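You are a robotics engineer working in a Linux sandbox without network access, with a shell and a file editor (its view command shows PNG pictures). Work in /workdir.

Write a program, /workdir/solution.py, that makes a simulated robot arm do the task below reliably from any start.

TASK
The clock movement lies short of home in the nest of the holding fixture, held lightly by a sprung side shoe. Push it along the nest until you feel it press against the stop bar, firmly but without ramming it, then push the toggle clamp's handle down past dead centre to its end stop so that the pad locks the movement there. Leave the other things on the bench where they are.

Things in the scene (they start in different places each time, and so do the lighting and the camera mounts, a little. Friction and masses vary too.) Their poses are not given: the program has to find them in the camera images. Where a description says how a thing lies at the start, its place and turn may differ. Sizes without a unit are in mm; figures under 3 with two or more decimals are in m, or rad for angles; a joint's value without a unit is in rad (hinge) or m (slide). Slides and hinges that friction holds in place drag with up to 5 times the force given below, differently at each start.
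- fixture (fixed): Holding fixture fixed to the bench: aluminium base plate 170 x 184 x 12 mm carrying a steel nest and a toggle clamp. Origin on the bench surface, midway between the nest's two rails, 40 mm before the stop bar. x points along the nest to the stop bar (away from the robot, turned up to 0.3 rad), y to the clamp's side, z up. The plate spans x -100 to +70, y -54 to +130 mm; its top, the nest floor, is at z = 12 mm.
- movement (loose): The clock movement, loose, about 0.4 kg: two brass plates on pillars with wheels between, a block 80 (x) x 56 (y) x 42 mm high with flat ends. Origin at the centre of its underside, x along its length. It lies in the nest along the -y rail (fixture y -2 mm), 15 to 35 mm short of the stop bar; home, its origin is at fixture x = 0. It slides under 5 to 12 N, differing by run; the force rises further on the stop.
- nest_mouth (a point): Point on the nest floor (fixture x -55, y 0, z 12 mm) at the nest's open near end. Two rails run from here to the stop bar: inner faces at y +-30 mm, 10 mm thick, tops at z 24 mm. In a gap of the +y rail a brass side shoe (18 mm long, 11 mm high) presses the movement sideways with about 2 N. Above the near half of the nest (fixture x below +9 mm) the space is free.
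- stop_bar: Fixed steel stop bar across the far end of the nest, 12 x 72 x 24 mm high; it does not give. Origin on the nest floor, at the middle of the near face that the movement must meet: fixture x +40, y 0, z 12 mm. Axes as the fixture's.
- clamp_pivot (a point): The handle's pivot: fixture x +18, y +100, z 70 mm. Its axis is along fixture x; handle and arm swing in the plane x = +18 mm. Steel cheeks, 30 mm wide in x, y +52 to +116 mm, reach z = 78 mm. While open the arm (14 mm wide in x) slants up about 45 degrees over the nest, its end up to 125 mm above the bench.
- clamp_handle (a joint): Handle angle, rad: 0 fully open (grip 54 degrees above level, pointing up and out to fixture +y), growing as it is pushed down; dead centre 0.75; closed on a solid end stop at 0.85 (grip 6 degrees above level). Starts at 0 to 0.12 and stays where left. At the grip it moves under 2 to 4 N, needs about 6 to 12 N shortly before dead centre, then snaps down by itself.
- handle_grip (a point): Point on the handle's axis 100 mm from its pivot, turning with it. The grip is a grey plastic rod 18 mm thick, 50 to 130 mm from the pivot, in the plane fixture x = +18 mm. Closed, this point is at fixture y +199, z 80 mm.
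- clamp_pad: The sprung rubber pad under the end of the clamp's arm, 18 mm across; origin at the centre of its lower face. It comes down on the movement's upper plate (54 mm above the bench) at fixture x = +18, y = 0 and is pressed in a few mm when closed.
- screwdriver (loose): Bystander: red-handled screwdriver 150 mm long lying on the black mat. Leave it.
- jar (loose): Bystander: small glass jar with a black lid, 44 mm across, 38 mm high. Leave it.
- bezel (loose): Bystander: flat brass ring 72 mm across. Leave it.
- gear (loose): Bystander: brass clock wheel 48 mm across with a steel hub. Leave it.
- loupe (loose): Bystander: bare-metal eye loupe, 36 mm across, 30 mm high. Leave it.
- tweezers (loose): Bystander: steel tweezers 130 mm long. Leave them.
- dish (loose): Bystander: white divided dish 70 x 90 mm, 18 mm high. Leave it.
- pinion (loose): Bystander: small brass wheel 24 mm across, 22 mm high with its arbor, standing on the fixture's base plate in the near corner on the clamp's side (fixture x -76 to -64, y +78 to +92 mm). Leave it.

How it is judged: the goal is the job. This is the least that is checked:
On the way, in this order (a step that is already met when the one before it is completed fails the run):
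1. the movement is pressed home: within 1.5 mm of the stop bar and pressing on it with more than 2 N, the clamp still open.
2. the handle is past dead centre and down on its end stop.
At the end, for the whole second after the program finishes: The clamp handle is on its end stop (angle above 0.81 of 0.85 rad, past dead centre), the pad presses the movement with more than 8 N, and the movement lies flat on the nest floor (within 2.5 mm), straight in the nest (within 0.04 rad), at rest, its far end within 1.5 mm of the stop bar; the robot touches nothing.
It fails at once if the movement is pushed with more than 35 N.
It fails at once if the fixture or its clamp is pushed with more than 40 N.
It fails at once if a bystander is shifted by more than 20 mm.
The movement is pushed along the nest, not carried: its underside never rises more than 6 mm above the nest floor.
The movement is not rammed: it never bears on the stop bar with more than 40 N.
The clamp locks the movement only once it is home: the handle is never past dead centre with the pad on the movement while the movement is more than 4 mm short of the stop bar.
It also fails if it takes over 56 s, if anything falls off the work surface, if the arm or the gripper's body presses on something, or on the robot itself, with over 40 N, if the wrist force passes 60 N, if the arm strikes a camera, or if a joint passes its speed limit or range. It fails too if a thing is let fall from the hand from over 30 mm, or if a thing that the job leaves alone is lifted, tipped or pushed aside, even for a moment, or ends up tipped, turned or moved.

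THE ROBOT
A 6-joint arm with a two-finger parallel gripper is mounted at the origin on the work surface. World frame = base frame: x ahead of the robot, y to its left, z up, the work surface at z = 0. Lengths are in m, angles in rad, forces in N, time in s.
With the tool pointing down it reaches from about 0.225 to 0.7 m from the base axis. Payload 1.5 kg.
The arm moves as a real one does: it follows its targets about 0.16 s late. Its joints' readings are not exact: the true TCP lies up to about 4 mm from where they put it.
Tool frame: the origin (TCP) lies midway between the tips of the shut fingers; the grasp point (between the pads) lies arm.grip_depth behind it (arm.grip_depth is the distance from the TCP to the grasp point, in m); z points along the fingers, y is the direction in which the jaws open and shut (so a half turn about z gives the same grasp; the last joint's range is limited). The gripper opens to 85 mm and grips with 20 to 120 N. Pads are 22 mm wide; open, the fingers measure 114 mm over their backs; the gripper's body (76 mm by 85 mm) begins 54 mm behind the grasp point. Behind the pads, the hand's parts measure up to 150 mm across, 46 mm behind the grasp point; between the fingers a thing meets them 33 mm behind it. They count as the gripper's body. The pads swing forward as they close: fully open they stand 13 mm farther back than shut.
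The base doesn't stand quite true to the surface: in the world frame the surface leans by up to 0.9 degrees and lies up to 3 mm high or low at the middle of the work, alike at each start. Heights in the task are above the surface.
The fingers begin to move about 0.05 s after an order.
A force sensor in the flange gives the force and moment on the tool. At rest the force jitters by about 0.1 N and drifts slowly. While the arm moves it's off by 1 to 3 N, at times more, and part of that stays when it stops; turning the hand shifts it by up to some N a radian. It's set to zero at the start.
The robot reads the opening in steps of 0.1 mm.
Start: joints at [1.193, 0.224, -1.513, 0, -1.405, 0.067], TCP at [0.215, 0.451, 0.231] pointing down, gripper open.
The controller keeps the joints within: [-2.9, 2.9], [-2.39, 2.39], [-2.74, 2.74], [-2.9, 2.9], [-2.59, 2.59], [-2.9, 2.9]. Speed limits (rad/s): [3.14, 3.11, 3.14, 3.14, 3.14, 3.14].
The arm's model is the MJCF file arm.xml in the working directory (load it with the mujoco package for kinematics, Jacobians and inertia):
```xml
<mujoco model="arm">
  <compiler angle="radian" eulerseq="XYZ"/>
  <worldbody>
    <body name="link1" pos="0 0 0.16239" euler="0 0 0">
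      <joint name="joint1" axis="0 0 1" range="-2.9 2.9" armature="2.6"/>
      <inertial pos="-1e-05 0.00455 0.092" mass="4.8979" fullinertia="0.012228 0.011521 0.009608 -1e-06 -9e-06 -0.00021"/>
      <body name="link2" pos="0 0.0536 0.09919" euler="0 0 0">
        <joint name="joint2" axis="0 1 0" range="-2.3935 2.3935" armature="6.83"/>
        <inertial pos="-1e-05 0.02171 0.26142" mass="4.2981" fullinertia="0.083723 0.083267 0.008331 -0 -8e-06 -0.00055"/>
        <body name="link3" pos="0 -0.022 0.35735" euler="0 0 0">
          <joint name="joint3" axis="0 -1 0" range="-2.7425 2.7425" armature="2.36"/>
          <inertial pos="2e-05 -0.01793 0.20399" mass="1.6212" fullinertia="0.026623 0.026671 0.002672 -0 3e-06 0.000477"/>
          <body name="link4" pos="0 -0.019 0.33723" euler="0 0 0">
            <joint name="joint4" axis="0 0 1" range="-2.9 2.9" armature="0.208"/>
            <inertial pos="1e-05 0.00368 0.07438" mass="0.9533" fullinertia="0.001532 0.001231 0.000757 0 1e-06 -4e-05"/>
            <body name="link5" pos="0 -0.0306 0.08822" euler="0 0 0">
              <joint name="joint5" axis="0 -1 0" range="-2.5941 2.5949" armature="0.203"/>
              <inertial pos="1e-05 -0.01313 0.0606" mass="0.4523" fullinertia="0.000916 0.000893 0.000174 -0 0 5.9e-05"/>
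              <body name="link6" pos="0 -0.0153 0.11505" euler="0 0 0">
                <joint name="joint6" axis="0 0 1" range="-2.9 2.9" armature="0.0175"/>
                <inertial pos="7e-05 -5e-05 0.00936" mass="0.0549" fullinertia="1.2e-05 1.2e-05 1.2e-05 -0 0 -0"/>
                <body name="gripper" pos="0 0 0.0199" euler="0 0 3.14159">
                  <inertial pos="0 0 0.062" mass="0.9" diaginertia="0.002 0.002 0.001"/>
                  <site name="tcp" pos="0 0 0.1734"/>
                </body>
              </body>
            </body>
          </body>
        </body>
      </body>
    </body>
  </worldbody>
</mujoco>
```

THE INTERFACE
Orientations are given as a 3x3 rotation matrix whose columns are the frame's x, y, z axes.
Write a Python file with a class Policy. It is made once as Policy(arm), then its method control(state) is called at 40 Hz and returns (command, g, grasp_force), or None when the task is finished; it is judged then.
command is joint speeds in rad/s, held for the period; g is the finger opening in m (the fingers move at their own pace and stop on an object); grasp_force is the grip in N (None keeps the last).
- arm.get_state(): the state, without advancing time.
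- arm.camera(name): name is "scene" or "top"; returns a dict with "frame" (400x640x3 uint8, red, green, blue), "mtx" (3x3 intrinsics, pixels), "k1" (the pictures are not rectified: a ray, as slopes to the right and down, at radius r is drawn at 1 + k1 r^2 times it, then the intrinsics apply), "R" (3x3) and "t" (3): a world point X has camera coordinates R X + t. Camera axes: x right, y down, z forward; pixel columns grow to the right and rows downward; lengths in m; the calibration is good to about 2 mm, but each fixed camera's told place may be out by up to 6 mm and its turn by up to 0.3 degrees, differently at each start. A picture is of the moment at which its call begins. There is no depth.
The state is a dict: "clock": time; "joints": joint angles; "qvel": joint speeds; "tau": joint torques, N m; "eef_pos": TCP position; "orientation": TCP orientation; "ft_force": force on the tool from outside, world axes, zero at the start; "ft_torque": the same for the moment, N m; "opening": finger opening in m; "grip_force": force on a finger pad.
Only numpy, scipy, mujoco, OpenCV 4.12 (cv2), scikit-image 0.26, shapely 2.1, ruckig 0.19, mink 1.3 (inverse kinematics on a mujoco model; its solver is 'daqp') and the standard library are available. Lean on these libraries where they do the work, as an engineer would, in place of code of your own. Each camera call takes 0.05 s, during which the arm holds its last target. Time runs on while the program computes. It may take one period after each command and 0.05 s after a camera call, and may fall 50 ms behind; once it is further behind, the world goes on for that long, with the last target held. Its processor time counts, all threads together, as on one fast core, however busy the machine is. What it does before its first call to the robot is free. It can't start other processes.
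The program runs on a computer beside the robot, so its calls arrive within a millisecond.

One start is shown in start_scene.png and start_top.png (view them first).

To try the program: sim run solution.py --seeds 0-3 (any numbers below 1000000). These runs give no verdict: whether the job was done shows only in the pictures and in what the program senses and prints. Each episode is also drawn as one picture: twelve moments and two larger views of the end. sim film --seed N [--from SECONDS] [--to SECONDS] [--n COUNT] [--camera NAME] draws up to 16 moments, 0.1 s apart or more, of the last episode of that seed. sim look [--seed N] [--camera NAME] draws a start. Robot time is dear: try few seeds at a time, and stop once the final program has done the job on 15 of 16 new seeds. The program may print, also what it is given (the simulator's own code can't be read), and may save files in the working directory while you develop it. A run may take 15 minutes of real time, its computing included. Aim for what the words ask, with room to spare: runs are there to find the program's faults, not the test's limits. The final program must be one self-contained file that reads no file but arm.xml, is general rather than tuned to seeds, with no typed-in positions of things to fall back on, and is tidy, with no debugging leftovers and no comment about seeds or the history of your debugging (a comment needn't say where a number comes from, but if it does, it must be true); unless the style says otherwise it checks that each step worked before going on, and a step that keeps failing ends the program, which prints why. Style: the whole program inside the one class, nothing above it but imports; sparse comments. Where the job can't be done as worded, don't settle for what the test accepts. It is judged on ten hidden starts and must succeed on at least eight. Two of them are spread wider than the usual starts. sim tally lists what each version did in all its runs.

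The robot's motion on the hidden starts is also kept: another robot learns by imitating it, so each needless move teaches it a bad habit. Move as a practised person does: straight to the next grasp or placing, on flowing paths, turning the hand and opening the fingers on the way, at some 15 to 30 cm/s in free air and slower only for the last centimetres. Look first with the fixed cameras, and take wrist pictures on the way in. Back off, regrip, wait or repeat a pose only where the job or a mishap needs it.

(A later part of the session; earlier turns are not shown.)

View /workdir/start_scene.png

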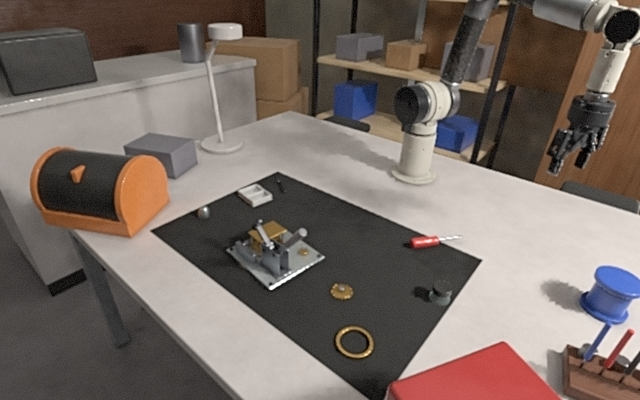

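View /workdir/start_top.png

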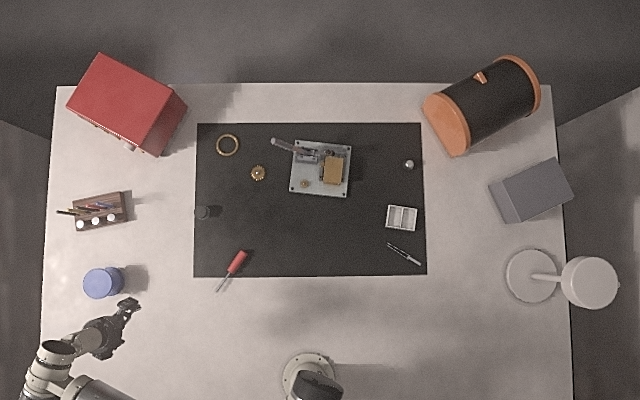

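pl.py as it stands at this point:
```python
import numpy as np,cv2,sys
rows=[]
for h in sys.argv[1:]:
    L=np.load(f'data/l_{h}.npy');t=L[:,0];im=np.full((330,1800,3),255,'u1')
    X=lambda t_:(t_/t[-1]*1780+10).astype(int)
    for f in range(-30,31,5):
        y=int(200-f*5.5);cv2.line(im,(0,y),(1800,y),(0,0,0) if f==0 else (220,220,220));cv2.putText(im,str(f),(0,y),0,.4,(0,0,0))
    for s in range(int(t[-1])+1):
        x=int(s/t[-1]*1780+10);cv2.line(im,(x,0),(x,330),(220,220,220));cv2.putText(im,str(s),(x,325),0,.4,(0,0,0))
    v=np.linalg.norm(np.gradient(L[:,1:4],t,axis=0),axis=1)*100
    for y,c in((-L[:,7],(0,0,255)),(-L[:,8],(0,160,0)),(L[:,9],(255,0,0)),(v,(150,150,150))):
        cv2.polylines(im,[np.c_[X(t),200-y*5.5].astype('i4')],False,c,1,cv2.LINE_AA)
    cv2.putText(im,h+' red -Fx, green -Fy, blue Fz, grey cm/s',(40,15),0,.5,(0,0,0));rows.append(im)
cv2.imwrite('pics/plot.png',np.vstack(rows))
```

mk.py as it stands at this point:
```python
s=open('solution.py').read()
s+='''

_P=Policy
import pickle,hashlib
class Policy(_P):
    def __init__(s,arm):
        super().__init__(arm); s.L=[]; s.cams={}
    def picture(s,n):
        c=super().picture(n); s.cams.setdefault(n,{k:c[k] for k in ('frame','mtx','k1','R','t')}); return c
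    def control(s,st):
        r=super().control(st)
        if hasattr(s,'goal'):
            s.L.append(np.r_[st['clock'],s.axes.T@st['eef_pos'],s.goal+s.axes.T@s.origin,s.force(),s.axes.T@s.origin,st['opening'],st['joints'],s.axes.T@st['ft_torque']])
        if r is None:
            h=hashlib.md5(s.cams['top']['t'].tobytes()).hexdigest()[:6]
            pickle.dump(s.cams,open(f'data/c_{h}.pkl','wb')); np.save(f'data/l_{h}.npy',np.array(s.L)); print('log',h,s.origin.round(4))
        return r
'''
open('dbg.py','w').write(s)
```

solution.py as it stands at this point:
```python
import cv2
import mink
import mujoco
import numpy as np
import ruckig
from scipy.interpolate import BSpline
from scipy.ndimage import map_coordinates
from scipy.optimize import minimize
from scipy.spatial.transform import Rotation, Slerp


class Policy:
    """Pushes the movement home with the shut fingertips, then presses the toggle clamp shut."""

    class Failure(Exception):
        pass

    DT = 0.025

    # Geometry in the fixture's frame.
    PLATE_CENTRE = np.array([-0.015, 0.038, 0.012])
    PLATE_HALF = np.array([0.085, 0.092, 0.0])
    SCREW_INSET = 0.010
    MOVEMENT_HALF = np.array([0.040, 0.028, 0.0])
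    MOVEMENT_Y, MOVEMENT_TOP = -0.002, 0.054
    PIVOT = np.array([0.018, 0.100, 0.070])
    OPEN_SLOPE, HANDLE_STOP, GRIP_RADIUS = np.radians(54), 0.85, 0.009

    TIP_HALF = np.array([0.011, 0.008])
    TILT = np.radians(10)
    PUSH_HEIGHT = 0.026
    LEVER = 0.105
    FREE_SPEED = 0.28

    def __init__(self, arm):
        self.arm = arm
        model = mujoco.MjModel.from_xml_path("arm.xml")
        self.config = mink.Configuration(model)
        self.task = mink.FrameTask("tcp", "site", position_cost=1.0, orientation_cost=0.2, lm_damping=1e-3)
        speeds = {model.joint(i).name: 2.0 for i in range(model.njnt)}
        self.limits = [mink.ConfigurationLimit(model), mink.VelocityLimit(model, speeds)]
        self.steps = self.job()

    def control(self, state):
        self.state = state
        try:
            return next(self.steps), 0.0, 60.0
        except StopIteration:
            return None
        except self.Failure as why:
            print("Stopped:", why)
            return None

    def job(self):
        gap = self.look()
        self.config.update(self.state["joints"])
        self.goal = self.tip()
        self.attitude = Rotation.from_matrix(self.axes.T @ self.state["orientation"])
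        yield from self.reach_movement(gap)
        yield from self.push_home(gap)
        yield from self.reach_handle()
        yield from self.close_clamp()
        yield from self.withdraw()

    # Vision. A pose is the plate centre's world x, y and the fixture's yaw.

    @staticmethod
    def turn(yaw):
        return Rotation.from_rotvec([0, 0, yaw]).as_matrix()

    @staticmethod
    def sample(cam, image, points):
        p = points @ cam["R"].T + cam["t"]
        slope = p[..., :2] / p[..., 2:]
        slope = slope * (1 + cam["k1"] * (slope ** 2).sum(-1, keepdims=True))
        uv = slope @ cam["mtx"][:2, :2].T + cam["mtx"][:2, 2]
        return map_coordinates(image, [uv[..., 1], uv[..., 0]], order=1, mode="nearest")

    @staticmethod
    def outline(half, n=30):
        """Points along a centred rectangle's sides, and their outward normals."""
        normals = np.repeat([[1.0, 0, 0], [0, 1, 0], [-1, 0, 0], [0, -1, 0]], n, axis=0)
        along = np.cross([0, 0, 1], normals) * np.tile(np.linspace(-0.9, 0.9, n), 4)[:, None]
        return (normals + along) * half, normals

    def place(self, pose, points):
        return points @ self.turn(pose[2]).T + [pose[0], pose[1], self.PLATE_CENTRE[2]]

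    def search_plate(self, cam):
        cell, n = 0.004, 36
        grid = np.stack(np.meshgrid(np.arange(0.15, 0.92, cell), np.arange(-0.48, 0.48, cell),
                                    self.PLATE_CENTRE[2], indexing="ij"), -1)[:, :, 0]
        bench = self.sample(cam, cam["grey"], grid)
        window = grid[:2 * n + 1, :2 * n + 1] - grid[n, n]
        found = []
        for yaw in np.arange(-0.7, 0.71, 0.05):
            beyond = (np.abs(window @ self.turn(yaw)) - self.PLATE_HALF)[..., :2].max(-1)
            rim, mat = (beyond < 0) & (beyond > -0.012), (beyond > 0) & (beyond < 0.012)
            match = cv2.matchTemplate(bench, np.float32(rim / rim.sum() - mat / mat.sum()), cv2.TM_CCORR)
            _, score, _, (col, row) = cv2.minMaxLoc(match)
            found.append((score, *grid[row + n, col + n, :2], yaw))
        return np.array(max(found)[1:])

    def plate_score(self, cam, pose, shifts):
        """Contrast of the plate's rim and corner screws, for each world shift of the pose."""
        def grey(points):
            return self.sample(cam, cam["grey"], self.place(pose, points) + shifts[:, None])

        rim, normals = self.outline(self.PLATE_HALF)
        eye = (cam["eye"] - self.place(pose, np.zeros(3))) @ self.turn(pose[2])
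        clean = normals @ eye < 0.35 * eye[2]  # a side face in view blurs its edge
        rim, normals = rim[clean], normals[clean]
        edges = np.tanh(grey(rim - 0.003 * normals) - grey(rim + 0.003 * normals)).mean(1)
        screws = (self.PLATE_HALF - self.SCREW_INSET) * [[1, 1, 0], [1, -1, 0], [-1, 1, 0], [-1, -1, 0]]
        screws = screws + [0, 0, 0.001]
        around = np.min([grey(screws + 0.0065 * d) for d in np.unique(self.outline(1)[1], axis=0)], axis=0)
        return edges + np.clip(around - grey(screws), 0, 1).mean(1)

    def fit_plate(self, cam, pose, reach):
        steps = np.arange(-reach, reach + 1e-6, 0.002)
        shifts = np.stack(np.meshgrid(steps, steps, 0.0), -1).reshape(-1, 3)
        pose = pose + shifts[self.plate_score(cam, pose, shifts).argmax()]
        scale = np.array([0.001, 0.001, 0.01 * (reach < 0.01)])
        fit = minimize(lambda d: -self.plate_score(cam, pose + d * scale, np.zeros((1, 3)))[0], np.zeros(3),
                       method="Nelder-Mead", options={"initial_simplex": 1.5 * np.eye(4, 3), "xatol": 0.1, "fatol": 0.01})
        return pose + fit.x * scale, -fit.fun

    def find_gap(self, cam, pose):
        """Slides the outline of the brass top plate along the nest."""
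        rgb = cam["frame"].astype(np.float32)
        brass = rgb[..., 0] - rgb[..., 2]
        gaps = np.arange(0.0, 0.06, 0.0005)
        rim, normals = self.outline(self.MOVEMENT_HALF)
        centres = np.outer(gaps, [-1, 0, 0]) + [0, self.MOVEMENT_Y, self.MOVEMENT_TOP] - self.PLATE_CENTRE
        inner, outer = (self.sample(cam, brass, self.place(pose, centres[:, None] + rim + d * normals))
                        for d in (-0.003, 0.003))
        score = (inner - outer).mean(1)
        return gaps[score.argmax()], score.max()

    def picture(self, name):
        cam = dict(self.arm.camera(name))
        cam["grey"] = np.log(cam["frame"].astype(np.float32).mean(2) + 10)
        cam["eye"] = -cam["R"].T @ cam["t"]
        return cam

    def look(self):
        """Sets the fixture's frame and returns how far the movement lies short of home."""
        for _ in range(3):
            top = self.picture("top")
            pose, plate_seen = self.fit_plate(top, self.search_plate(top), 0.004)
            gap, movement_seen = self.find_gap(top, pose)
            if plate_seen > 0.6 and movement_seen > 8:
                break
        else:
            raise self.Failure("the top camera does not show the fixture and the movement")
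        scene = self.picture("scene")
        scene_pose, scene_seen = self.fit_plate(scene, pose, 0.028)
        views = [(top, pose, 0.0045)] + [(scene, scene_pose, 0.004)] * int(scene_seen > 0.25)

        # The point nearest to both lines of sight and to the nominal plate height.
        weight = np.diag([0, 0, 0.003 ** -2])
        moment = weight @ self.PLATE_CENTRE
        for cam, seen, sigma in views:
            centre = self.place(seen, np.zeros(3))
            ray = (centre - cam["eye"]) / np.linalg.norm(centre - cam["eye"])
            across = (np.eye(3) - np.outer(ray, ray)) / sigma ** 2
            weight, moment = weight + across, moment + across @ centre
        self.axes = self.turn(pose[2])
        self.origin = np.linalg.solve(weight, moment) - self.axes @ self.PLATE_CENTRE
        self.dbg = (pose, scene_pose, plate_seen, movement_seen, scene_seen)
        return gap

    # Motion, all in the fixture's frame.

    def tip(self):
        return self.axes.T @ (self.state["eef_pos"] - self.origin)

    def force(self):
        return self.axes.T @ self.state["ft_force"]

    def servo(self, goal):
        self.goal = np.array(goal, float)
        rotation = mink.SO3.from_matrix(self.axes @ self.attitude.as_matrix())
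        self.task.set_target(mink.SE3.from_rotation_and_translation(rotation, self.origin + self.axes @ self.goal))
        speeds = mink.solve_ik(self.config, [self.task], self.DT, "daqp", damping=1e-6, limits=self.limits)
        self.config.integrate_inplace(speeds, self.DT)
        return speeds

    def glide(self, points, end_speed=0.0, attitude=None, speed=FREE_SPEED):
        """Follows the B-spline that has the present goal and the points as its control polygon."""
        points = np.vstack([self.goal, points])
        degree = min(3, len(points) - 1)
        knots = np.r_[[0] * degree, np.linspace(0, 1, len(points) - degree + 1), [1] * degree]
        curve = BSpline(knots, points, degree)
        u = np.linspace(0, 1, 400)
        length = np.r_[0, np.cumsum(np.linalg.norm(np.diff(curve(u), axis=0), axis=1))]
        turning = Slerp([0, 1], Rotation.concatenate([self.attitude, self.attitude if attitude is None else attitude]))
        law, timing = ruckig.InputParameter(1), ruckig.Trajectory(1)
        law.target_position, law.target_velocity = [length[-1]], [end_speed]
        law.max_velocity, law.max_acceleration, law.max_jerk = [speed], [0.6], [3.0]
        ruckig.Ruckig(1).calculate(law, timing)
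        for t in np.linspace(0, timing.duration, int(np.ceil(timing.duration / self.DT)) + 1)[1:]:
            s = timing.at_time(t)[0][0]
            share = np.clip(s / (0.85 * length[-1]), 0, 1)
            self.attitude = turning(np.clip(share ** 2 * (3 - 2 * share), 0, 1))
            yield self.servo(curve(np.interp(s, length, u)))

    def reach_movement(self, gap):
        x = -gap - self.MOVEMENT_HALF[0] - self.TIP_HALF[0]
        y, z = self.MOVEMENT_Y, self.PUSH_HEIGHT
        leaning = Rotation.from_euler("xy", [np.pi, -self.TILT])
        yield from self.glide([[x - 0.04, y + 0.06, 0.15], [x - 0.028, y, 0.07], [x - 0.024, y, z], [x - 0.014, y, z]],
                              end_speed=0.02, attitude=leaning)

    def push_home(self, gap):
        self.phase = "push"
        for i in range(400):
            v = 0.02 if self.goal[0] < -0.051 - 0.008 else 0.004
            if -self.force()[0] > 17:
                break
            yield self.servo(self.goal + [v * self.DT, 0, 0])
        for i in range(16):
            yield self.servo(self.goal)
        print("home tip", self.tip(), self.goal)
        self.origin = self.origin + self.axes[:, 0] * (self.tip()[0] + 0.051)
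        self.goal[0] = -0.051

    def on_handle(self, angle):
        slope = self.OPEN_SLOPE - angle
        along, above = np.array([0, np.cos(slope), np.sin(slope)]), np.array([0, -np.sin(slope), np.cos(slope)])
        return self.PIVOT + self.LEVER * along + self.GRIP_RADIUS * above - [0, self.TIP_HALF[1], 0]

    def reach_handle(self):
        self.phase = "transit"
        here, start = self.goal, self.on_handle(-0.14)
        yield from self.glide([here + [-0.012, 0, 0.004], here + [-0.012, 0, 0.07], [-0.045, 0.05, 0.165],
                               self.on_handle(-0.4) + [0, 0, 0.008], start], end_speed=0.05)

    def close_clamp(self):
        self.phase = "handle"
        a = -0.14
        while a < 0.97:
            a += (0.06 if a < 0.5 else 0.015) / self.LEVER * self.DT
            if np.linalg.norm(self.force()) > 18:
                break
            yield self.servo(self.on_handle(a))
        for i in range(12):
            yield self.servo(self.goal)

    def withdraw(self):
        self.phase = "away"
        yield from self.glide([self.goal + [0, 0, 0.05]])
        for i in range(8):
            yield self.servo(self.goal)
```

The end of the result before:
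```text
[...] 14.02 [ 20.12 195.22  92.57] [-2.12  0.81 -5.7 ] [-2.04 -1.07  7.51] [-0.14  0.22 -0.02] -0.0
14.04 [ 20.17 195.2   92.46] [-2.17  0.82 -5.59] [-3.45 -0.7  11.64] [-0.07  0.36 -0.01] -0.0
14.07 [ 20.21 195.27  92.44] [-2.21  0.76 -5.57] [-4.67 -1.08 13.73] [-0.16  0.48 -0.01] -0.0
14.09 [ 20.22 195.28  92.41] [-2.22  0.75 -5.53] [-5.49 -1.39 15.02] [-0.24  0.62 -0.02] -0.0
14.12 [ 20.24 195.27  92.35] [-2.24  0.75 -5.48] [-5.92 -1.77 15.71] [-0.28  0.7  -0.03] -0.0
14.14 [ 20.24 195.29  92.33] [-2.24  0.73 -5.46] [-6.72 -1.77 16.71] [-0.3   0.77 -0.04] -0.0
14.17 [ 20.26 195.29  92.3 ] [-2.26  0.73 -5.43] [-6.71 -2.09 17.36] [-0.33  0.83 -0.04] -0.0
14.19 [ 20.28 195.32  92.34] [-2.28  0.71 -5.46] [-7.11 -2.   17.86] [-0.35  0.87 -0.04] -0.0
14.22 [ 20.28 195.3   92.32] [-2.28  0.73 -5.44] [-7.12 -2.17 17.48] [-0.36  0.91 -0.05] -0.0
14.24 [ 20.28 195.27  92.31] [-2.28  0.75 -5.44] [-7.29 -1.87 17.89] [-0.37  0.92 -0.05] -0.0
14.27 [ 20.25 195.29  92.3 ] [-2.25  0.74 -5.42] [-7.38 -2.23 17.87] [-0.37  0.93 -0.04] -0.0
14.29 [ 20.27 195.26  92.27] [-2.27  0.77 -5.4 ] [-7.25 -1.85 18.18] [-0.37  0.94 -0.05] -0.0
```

```bash
cd /workdir; python3 - <<'E'
s=open('solution.py').read()
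a=s.index('    def job(self):'); b=s.index('    # Vision.')
s=s[:a]+'''    def job(self):
        gap = self.look()
        self.config.update(self.state["joints"])
        self.goal = self.tip()
        self.attitude = Rotation.from_matrix(self.axes.T @ self.state["orientation"])
        self.tare = np.zeros(6)
        yield from self.seat_movement(gap)
        yield from self.close_clamp()

'''+s[b:]
s=s.replace('''    TIP_HALF = np.array([0.011, 0.008])
''','''    # The shut fingertips: where they stand with the movement home, and how they are used.
    TIP_HOME, TIP_HALF_THICKNESS = -0.049, 0.008
''').replace("    FREE_SPEED = 0.28\n","    FREE_SPEED = 0.28\n    FORCE_CAP = 30.0\n")
a=s.index('    def force(self):'); b=s.index('    def servo(')
s=s[:a]+'''    def wrench(self):
        return np.r_[self.axes.T @ self.state["ft_force"], self.axes.T @ self.state["ft_torque"]] - self.tare

'''+s[b:]
a=s.index('    def glide(')
s=s[:a]+'''    def glide(self, points, end_speed=0.0, attitude=None):
        """Follows a B-spline through free air, re-zeroing the force sensor on the way."""
        points = np.vstack([self.goal, points])
        degree = min(3, len(points) - 1)
        knots = np.r_[[0] * degree, np.linspace(0, 1, len(points) - degree + 1), [1] * degree]
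        curve = BSpline(knots, points, degree)
        u = np.linspace(0, 1, 400)
        length = np.r_[0, np.cumsum(np.linalg.norm(np.diff(curve(u), axis=0), axis=1))]
        turning = Slerp([0, 1], Rotation.concatenate([self.attitude, self.attitude if attitude is None else attitude]))
        law, timing = ruckig.InputParameter(1), ruckig.Trajectory(1)
        law.target_position, law.target_velocity = [length[-1]], [end_speed]
        law.max_velocity, law.max_acceleration, law.max_jerk = [self.FREE_SPEED], [0.6], [3.0]
        ruckig.Ruckig(1).calculate(law, timing)
        for t in np.linspace(0, timing.duration, int(np.ceil(timing.duration / self.DT)) + 1)[1:]:
            s = timing.at_time(t)[0][0]
            at = np.interp(s, length, u)
            heading = curve(at, 1)
            if self.wrench()[:3] @ heading < -15 * np.linalg.norm(heading):
                raise self.Failure("the hand met something in what should be free air")
            self.tare += np.clip(0.25 * self.wrench(), -0.5, 0.5)
            share = np.clip(s / (0.85 * length[-1]), 0, 1)
            self.attitude = turning(np.clip(share ** 2 * (3 - 2 * share), 0, 1))
            yield self.servo(curve(at))

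    def give_way(self, offset, force):
        """Lets a sideways offset yield a little, so that fingertip friction builds no side load."""
        excess = force - np.clip(force, -1.0, 1.0)
        return np.clip(offset + 0.0004 * excess * self.DT, -0.004, 0.004)

    @staticmethod
    def load_before(trace):
        """The load in a trace of (travel, load) just before the last 1.2 mm of travel."""
        earlier = [load for travel, load in trace if travel < trace[-1][0] - 0.0012]
        return np.mean(earlier[-4:]) if earlier else 0.0

    # The movement.

    def seat_movement(self, gap):
        x, y, z = self.TIP_HOME - gap, self.MOVEMENT_Y, self.PUSH_HEIGHT
        leaning = Rotation.from_euler("xy", [np.pi, -self.TILT])
        yield from self.glide([[x - 0.04, y + 0.06, 0.15], [x - 0.028, y, 0.07], [x - 0.024, y, z], [x - 0.013, y, z]],
                              end_speed=0.03, attitude=leaning)
        for _ in range(2):
            fault = yield from self.push(gap)
            if not fault:
                # The stop bar places the fixture along the nest better than the cameras do.
                error = self.tip()[0] - self.TIP_HOME
                self.origin = self.origin + error * self.axes[:, 0]
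                self.goal[0] -= error
                return
            z += 0.006
            back = min(self.tip()[0], x) - 0.013
            yield from self.glide([[back, y, self.goal[2]], [back, y, z]])
        raise self.Failure(fault)

    def push(self, gap):
        """Slides the movement on until it presses on the stop bar. Returns a fault, or None."""
        start, give = self.goal.copy(), np.zeros(2)
        x, speed, home, touched, trace = start[0], 0.03, self.TIP_HOME, False, []
        for _ in range(int(9 / self.DT)):
            wrench, at = self.wrench(), self.tip()[0]
            load = -wrench[0]
            trace.append((at, load))
            if not touched and wrench[4] > 0.15:  # the moment is less noisy than the force
                touched, home = True, np.clip(at + gap, home - 0.008, home + 0.008)
            firm = np.clip(self.load_before(trace) + 8, 13, 23)
            if load > firm and at - trace[-4:][0][0] < 0.0004:
                break
            if np.linalg.norm(wrench[:3]) > self.FORCE_CAP - 2:
                return "the movement jams in the nest"
            if at > self.TIP_HOME + 0.014:
                return "the stop bar was not felt"
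            wanted = np.interp(home - x, [0.001, 0.007], [0.009, 0.03])
            speed = min(wanted, speed + 0.2 * self.DT, max(0.002, 0.03 - 0.0022 * load, 0.0012 * (firm + 2 - load)))
            x += speed * self.DT
            give = self.give_way(give, wrench[1:3])
            yield self.servo([x, *(start[1:] + give)])
        else:
            return "the push takes too long"
        for _ in range(6):
            yield self.servo(self.goal)
        if self.tip()[0] < home - 0.006 or -self.wrench()[0] < firm - 4:
            return "the movement stops short of the stop bar"
        return None

    # The clamp.

    def handle_axes(self, angle):
        """Unit vectors along the grip and square to it, upwards."""
        slope = self.OPEN_SLOPE - angle
        return np.array([0, np.cos(slope), np.sin(slope)]), np.array([0, -np.sin(slope), np.cos(slope)])

    def on_handle(self, angle):
        """Where the TCP stands when the fingertips' outer edge rests on the grip."""
        along, above = self.handle_axes(angle)
        edge = [self.GRIP_RADIUS * np.sin(self.TILT), self.TIP_HALF_THICKNESS, 0]
        return self.PIVOT + self.LEVER * along + self.GRIP_RADIUS * above - edge

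    def close_clamp(self):
        clear, side = -0.14, np.zeros(3)
        back = np.array([self.TIP_HOME - 0.010, *self.goal[1:]])
        route = [back + [0.002, 0, 0], back, back + [0, 0, 0.07], [-0.045, 0.05, 0.165]]
        for _ in range(3):
            yield from self.glide(route + [self.on_handle(-0.4) + [0, 0, 0.008] + side, self.on_handle(clear) + side],
                                  end_speed=0.06)
            fault, shove = yield from self.press(clear, side)
            if not fault:
                yield from self.glide([self.goal + [0, 0, 0.045]])
                return
            route = [self.on_handle(angle) + [self.goal[0] - self.PIVOT[0], 0, 0.01] for angle in (0.4, 0.0, -0.5)]
            side = side - [0.007 * np.sign(shove), 0, 0]
        yield from self.glide(route)
        raise self.Failure(fault)

    def press(self, angle, side):
        """Swings the handle down to its end stop. Returns a fault or None, and the sideways shove felt."""
        give, speed, shove, trace = np.zeros(2), 0.06, 0.0, []
        for _ in range(int(9 / self.DT)):
            force = self.wrench()[:3]
            along, above = self.handle_axes(angle)
            reached = angle - (self.tip() - self.on_handle(angle)) @ above / self.LEVER
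            load = force @ above
            shove += force[0]
            trace.append((reached * self.LEVER, load))
            if reached > self.HANDLE_STOP - 0.12 and load > max(self.load_before(trace) + 6, 9):
                return None, shove
            if np.linalg.norm(force) > self.FORCE_CAP + 2:
                return "the handle jams before its end stop", shove
            if reached > self.HANDLE_STOP + 0.15:
                return "the handle's end stop was not felt", shove
            wanted = np.interp(angle, [0.15, 0.25, 0.52, 0.80], [0.06, 0.08, 0.08, 0.011])
            speed = min(wanted, speed + 0.2 * self.DT, max(0.004, 0.004 * (self.FORCE_CAP - 3 - np.linalg.norm(force))))
            angle += speed / self.LEVER * self.DT
            give = self.give_way(give, np.array([force[0], force @ along]))
            yield self.servo(self.on_handle(angle) + side + [give[0], 0, 0] + give[1] * along)
        return "pressing the handle takes too long", shove
'''
open('solution.py','w').write(s)
E
cat > mk.py <<'E'
import sys
s=open('solution.py').read()
s+='''

_P=Policy
import pickle,hashlib
class Policy(_P):
    def __init__(s,arm):
        super().__init__(arm); s.L=[]; s.cams={}
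    def picture(s,n):
        c=super().picture(n); s.cams.setdefault(n,{k:c[k] for k in ('frame','mtx','k1','R','t')}); return c
    def fit_plate(s,c,p,r):
        o=super().fit_plate(c,p,r); s.__dict__.setdefault('fits',[]).append(o); return o
    def push(s,gap):
        n=len(s.L); f=yield from super().push(gap); L=np.array(s.L[n:]); c=L[np.argmax(L[:,21]>.15)]
        print('push',f,'gap %.1f travel %.1f home %.1f'%(gap*1e3,(L[-1,1]-c[1])*1e3,s.tip()[0]*1e3),'slide %.1f'%np.median(-L[L[:,0]>c[0],7][:20]),'F',s.wrench()[:3].round(1),'t %.1f-%.1f'%(L[0,0],L[-1,0]))
        return f
    def press(s,a,side):
        n=len(s.L); f=yield from super().press(a,side); L=np.array(s.L[n:]); N=np.linalg.norm(L[:,7:10],axis=1)
        print('press',f[0],'tip',(s.tip()*1e3).round(1),'max before %.1f'%N[:-6].max(),'F',s.wrench()[:3].round(1),'t %.1f-%.1f'%(L[0,0],L[-1,0]))
        return f
    def control(s,st):
        r=super().control(st)
        if hasattr(s,'goal'):
            w=s.wrench()
            s.L.append(np.r_[st['clock'],s.axes.T@st['eef_pos'],s.goal+s.axes.T@s.origin,w[:3],s.axes.T@s.origin,st['opening'],st['joints'],w[3:]])
        if r is None:
            for i in range(6): s.arm.camera('top')
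            e={n:_P.picture(s,n) for n in ('top','scene')}
            h=hashlib.md5(s.cams['top']['t'].tobytes()).hexdigest()[:6]
            s.cams['end']=e; s.cams['poses']=[f[0] for f in s.fits]
            pickle.dump(s.cams,open(f'data/c_{h}.pkl','wb')); np.save(f'data/l_{h}.npy',np.array(s.L))
            print('log',h,s.origin.round(4),'yaw %.2f'%s.fits[0][0][2],'scores',[round(float(f[1]),2) for f in s.fits],'end gap',np.round(s.find_gap(e['top'],s.fits[0][0]),4))
        return r
'''+''.join(sys.argv[1:])
open('dbg.py','w').write(s)
E
python3 mk.py; sim run dbg.py --seeds 0-3
```

```text
seed 0: ran (12.35 s)
  peaks (forces smoothed over 0.04 s; joint_speed as a share of its limit): {'wrist_N': 21.33, 'joint_speed': 0.23}
  printed:
    push None gap 20.5 travel 19.0 home -46.5 slide 2.9 F [-15.5   1.8  11.5] t 3.2-5.1
    press None tip [ 16.1 198.7  87.4] max before 13.8 F [-6.1 -0.3 15.4] t 6.7-9.8
    log 0a9a35 [ 0.5413 -0.1614  0.0023] yaw -0.29 scores [1.92, 0.43] end gap [5.00000e-04 1.81279e+01]
seed 1: ran (11.7 s)
  peaks (forces smoothed over 0.04 s; joint_speed as a share of its limit): {'wrist_N': 18.31, 'joint_speed': 0.22}
  printed:
    push None gap 28.5 travel 29.0 home -44.4 slide 1.9 F [-14.8  -0.7  11.6] t 2.6-5.0
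    press None tip [ 18.1 195.2  92. ] max before 11.1 F [-3.7 -3.3 12.1] t 6.5-9.2
    log f4e75a [ 0.5141  0.0841 -0.    ] yaw 0.27 scores [1.81, 0.69] end gap [ 0.     20.1009]
seed 2: ran (11.85 s)
  peaks (forces smoothed over 0.04 s; joint_speed as a share of its limit): {'wrist_N': 18.63, 'joint_speed': 0.24}
  printed:
    push None gap 24.5 travel 23.0 home -48.4 slide 2.3 F [-15.6   2.   11.2] t 3.4-5.3
    press None tip [ 16.5 195.6  89.9] max before 6.1 F [-4.7 -0.5  9.8] t 6.8-9.3
    log 4edbfa [ 6.044e-01 -1.657e-01 -1.000e-04] yaw -0.25 scores [1.9, 0.53] end gap [1.00000e-03 1.56789e+01]
seed 3: ran (12.65 s)
  peaks (forces smoothed over 0.04 s; joint_speed as a share of its limit): {'wrist_N': 18.69, 'joint_speed': 0.23}
  printed:
    push None gap 34.5 travel 33.3 home -48.0 slide 2.1 F [-14.7   0.6  10.1] t 3.4-5.8
    press None tip [ 17.6 197.9  89.9] max before 13.1 F [-2.5  1.1 14.8] t 7.4-10.1
    log 1bef6e [ 6.237e-01 -1.624e-01 -2.000e-04] yaw 0.05 scores [1.9, 0.35] end gap [5.00000e-04 1.40147e+01]
seed 0 drawn, picture: /workdir/pics/film_14_0.png
seed 1 drawn, picture: /workdir/pics/film_14_1.png
seed 2 drawn, picture: /workdir/pics/film_14_2.png
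seed 3 drawn, picture: /workdir/pics/film_14_3.png
4 run
```

```bash
cd /workdir; python3 pl.py 0a9a35 f4e75a 4edbfa 1bef6e
cat > en.py <<'E'
import pickle,sys,numpy as np,cv2
from solution import Policy
p=Policy(None)
def proj(c,X):
    q=(np.atleast_2d(X)@c['R'].T+c['t']);s=q[:,:2]/q[:,2:];s=s*(1+c['k1']*(s**2).sum(1,keepdims=True))
    return s@c['mtx'][:2,:2].T+c['mtx'][:2,2]
T=[]
for h in sys.argv[1:]:
    d=pickle.load(open(f'data/c_{h}.pkl','rb'));col=[]
    for n,pose in zip(('top','scene'),d['poses']):
        c=d['end'][n];W=lambda P:proj(c,p.place(pose,np.array(P)-p.PLATE_CENTRE))
        o=W([0,.075,.05])[0].astype(int)-[60,42]
        im=cv2.resize(c['frame'][o[1]:o[1]+84,o[0]:o[0]+120,::-1],None,fx=4,fy=4,interpolation=cv2.INTER_CUBIC)
        pts=[(p.PIVOT+.13*p.handle_axes(.85)[0],(0,255,0)),(p.PIVOT+.13*p.handle_axes(.75)[0],(0,0,255))]+[([x,y,.054],(255,255,0)) for x in(-.04,.04) for y in(-.03,.026)]
        for P,k in pts: cv2.circle(im,tuple(((W(P)[0]-o+.5)*4).astype(int).tolist()),2,k,-1)
        col.append(im)
    cv2.putText(col[0],h,(5,15),0,.5,(255,255,255));T.append(np.vstack(col))
while len(T)%4:T.append(T[0]*0)
cv2.imwrite('pics/end.png',np.vstack([np.hstack(T[i:i+4]) for i in range(0,len(T),4)]))
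E
python3 en.py 0a9a35 f4e75a 4edbfa 1bef6e
```

View /workdir/pics/plot.png

View /workdir/pics/end.png

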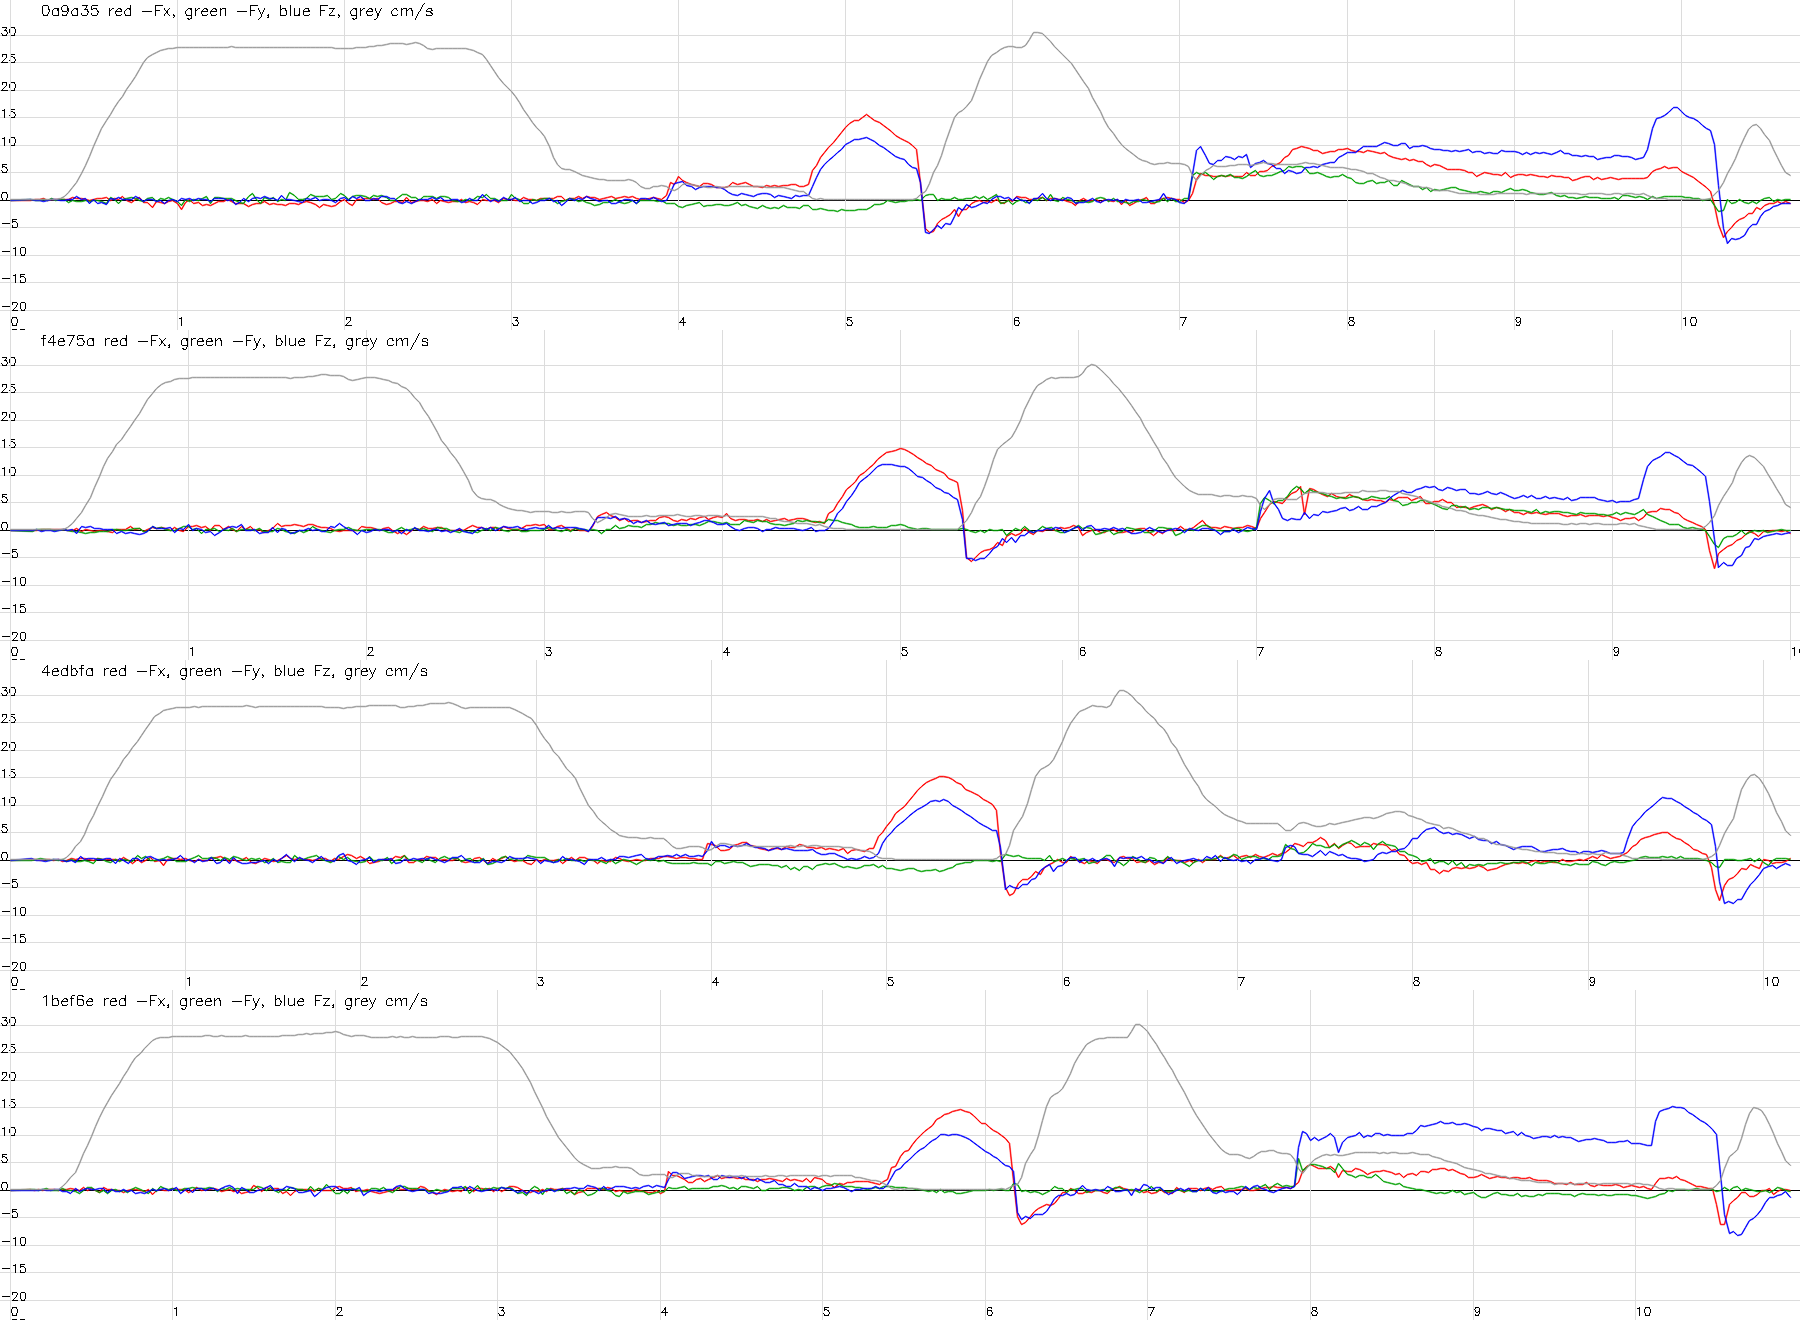

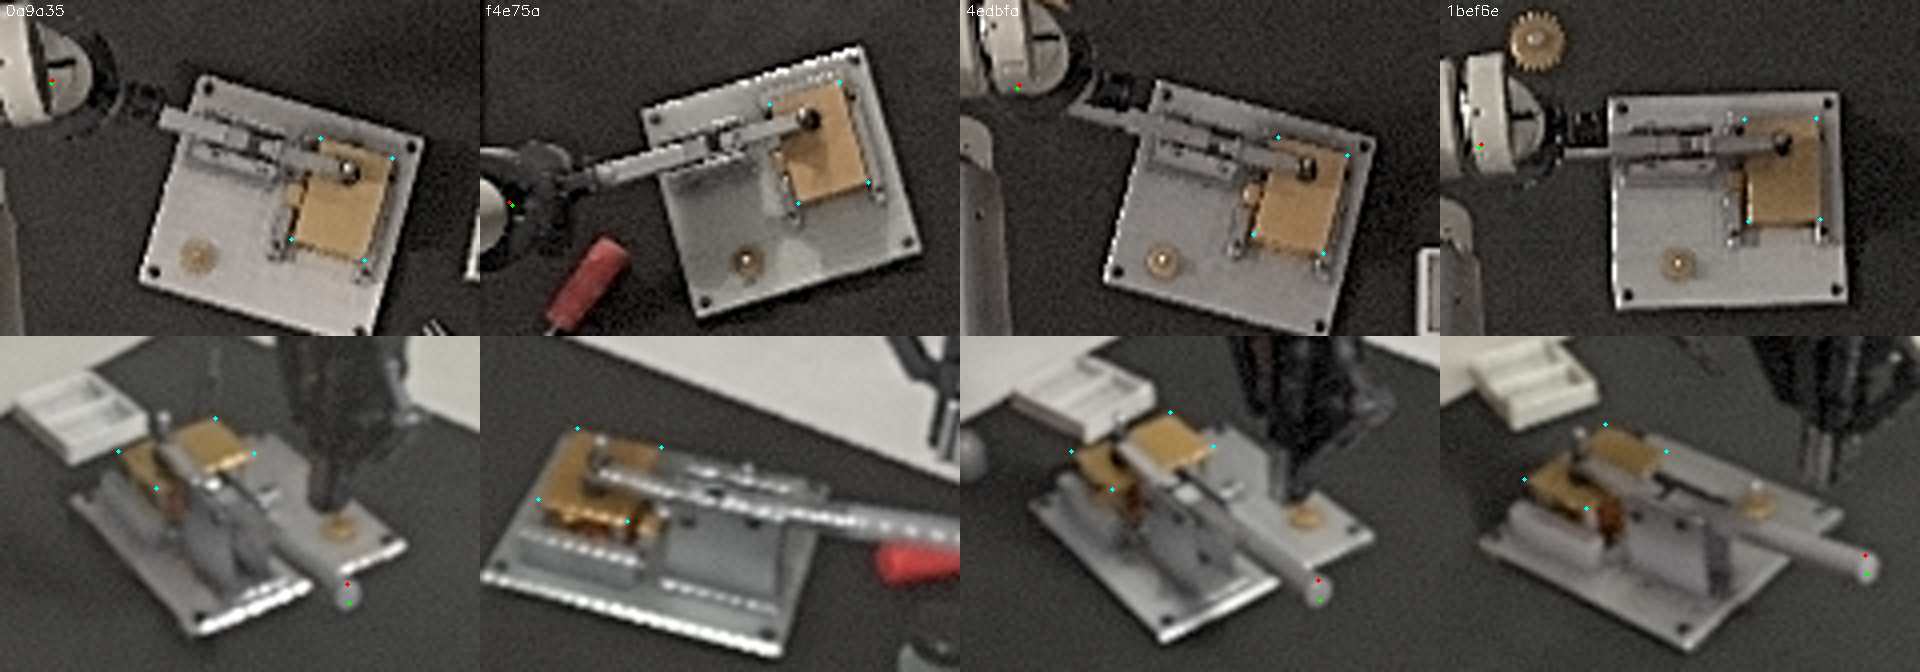

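```bash
cd /workdir; python3 - <<'E'
s=open('solution.py').read()
s=s.replace("-0.049, 0.008","-0.048, 0.008")
s=s.replace('''            self.tare += np.clip(0.25 * self.wrench(), -0.5, 0.5)
''','''            if t > 0.5:  # by now the last contact has unloaded
                self.tare += np.clip(0.25 * self.wrench(), -0.5, 0.5)
''')
s=s.replace('''            if not touched and wrench[4] > 0.15:  # the moment is less noisy than the force
                touched, home = True, np.clip(at + gap, home - 0.008, home + 0.008)
''','''            # First touch shows best in the moment, which is less noisy than the force.
            if not touched and wrench[4] > 0.15 and abs(at + gap - home) < 0.011:
                touched, home = True, at + gap
''')
s=s.replace('''            z += 0.006
            back = min(self.tip()[0], x) - 0.013
            yield from self.glide([[back, y, self.goal[2]], [back, y, z]])
''','''            gap = max(self.TIP_HOME - self.tip()[0], 0.0)
            x, z = self.TIP_HOME - gap, z + 0.007  # higher, in case a rail was in the way
            yield from self.glide([[x - 0.012, *self.goal[1:]], [x - 0.012, y, z]])
''')
s=s.replace("        self.dbg = (pose, scene_pose, plate_seen, movement_seen, scene_seen)\n","")
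open('solution.py','w').write(s)
E
python3 mk.py '
_Q=Policy
class Policy(_Q):
    def look(s):
        g=super().look(); s.origin=s.origin+s.axes@[0,-.024,-.005]; return g
    def close_clamp(s):
        s.origin=s.origin+s.axes@[0,.024,.005]; s.goal=s.goal-[0,.024,.005]
        yield from super().close_clamp()
'; cp dbg.py inj1.py; sim run inj1.py --seeds 4
python3 mk.py '
_Q=Policy
class Policy(_Q):
    def close_clamp(s):
        s.origin=s.origin+s.axes@[.017,0,0]; s.goal=s.goal-[.017,0,0]; s.TIP_HOME-=.017
        yield from super().close_clamp()
'; cp dbg.py inj2.py; sim run inj2.py --seeds 5
python3 mk.py '
_Q=Policy
class Policy(_Q):
    def look(s):
        g=super().look(); s.origin=s.origin+s.axes@[0,0,0]; return g
    def press(s,a,side):
        f=yield from super().press(a,side)
        for i in range(3): s.cams["held"]=s.arm.camera("scene")
        return f
'; cp dbg.py inj3.py; sim run inj3.py --seeds 6
```

```text
seed 4: ran (12.92 s)
  peaks (forces smoothed over 0.04 s; joint_speed as a share of its limit): {'wrist_N': 20.9, 'joint_speed': 0.23}
  printed:
    push None gap 23.5 travel 22.9 home -42.1 slide 2.5 F [-15.1  -3.   10.3] t 3.4-5.5
    press None tip [ 16.7 199.5  87.4] max before 13.8 F [-6.9  1.  15.1] t 7.2-10.4
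    log 919705 [ 0.5641 -0.168   0.0022] yaw -0.26 scores [1.94, 0.37] end gap [5.00000e-04 1.64322e+01]
seed 4 drawn, picture: /workdir/pics/film_15_4.png
1 run
seed 5: ran (17.97 s)
  peaks (forces smoothed over 0.04 s; joint_speed as a share of its limit): {'wrist_N': 20.89, 'joint_speed': 0.28}
  printed:
    push None gap 35.0 travel 34.1 home -46.3 slide 2.3 F [-15.    2.5  11.8] t 2.6-5.1
    press the handle's end stop was not felt tip [ 27.9 200.3  72.3] max before 15.3 F [6.8 1.4 9.3] t 6.6-11.3
    press None tip [ 12.  197.2  90.6] max before 12.3 F [-5.2 -3.5 14.3] t 12.7-15.4
    log e3f9b4 [0.5617 0.0377 0.0014] yaw -0.13 scores [1.91, 0.6] end gap [5.00000e-04 1.81904e+01]
seed 5 drawn, picture: /workdir/pics/film_16_5.png
1 run
seed 6: ran (11.27 s)
  peaks (forces smoothed over 0.04 s; joint_speed as a share of its limit): {'wrist_N': 19.32, 'joint_speed': 0.27}
  printed:
    push None gap 18.0 travel 15.4 home -47.6 slide 2.1 F [-15.5   0.7  11.6] t 3.1-4.7
    press None tip [ 15.7 195.6  90.7] max before 8.0 F [-0.8  0.7  9.3] t 6.2-8.6
    log e9763b [ 6.513e-01 -2.880e-02 -1.000e-04] yaw -0.08 scores [1.81, 0.82] end gap [1.00000e-03 1.15216e+01]
seed 6 drawn, picture: /workdir/pics/film_17_6.png
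1 run
```

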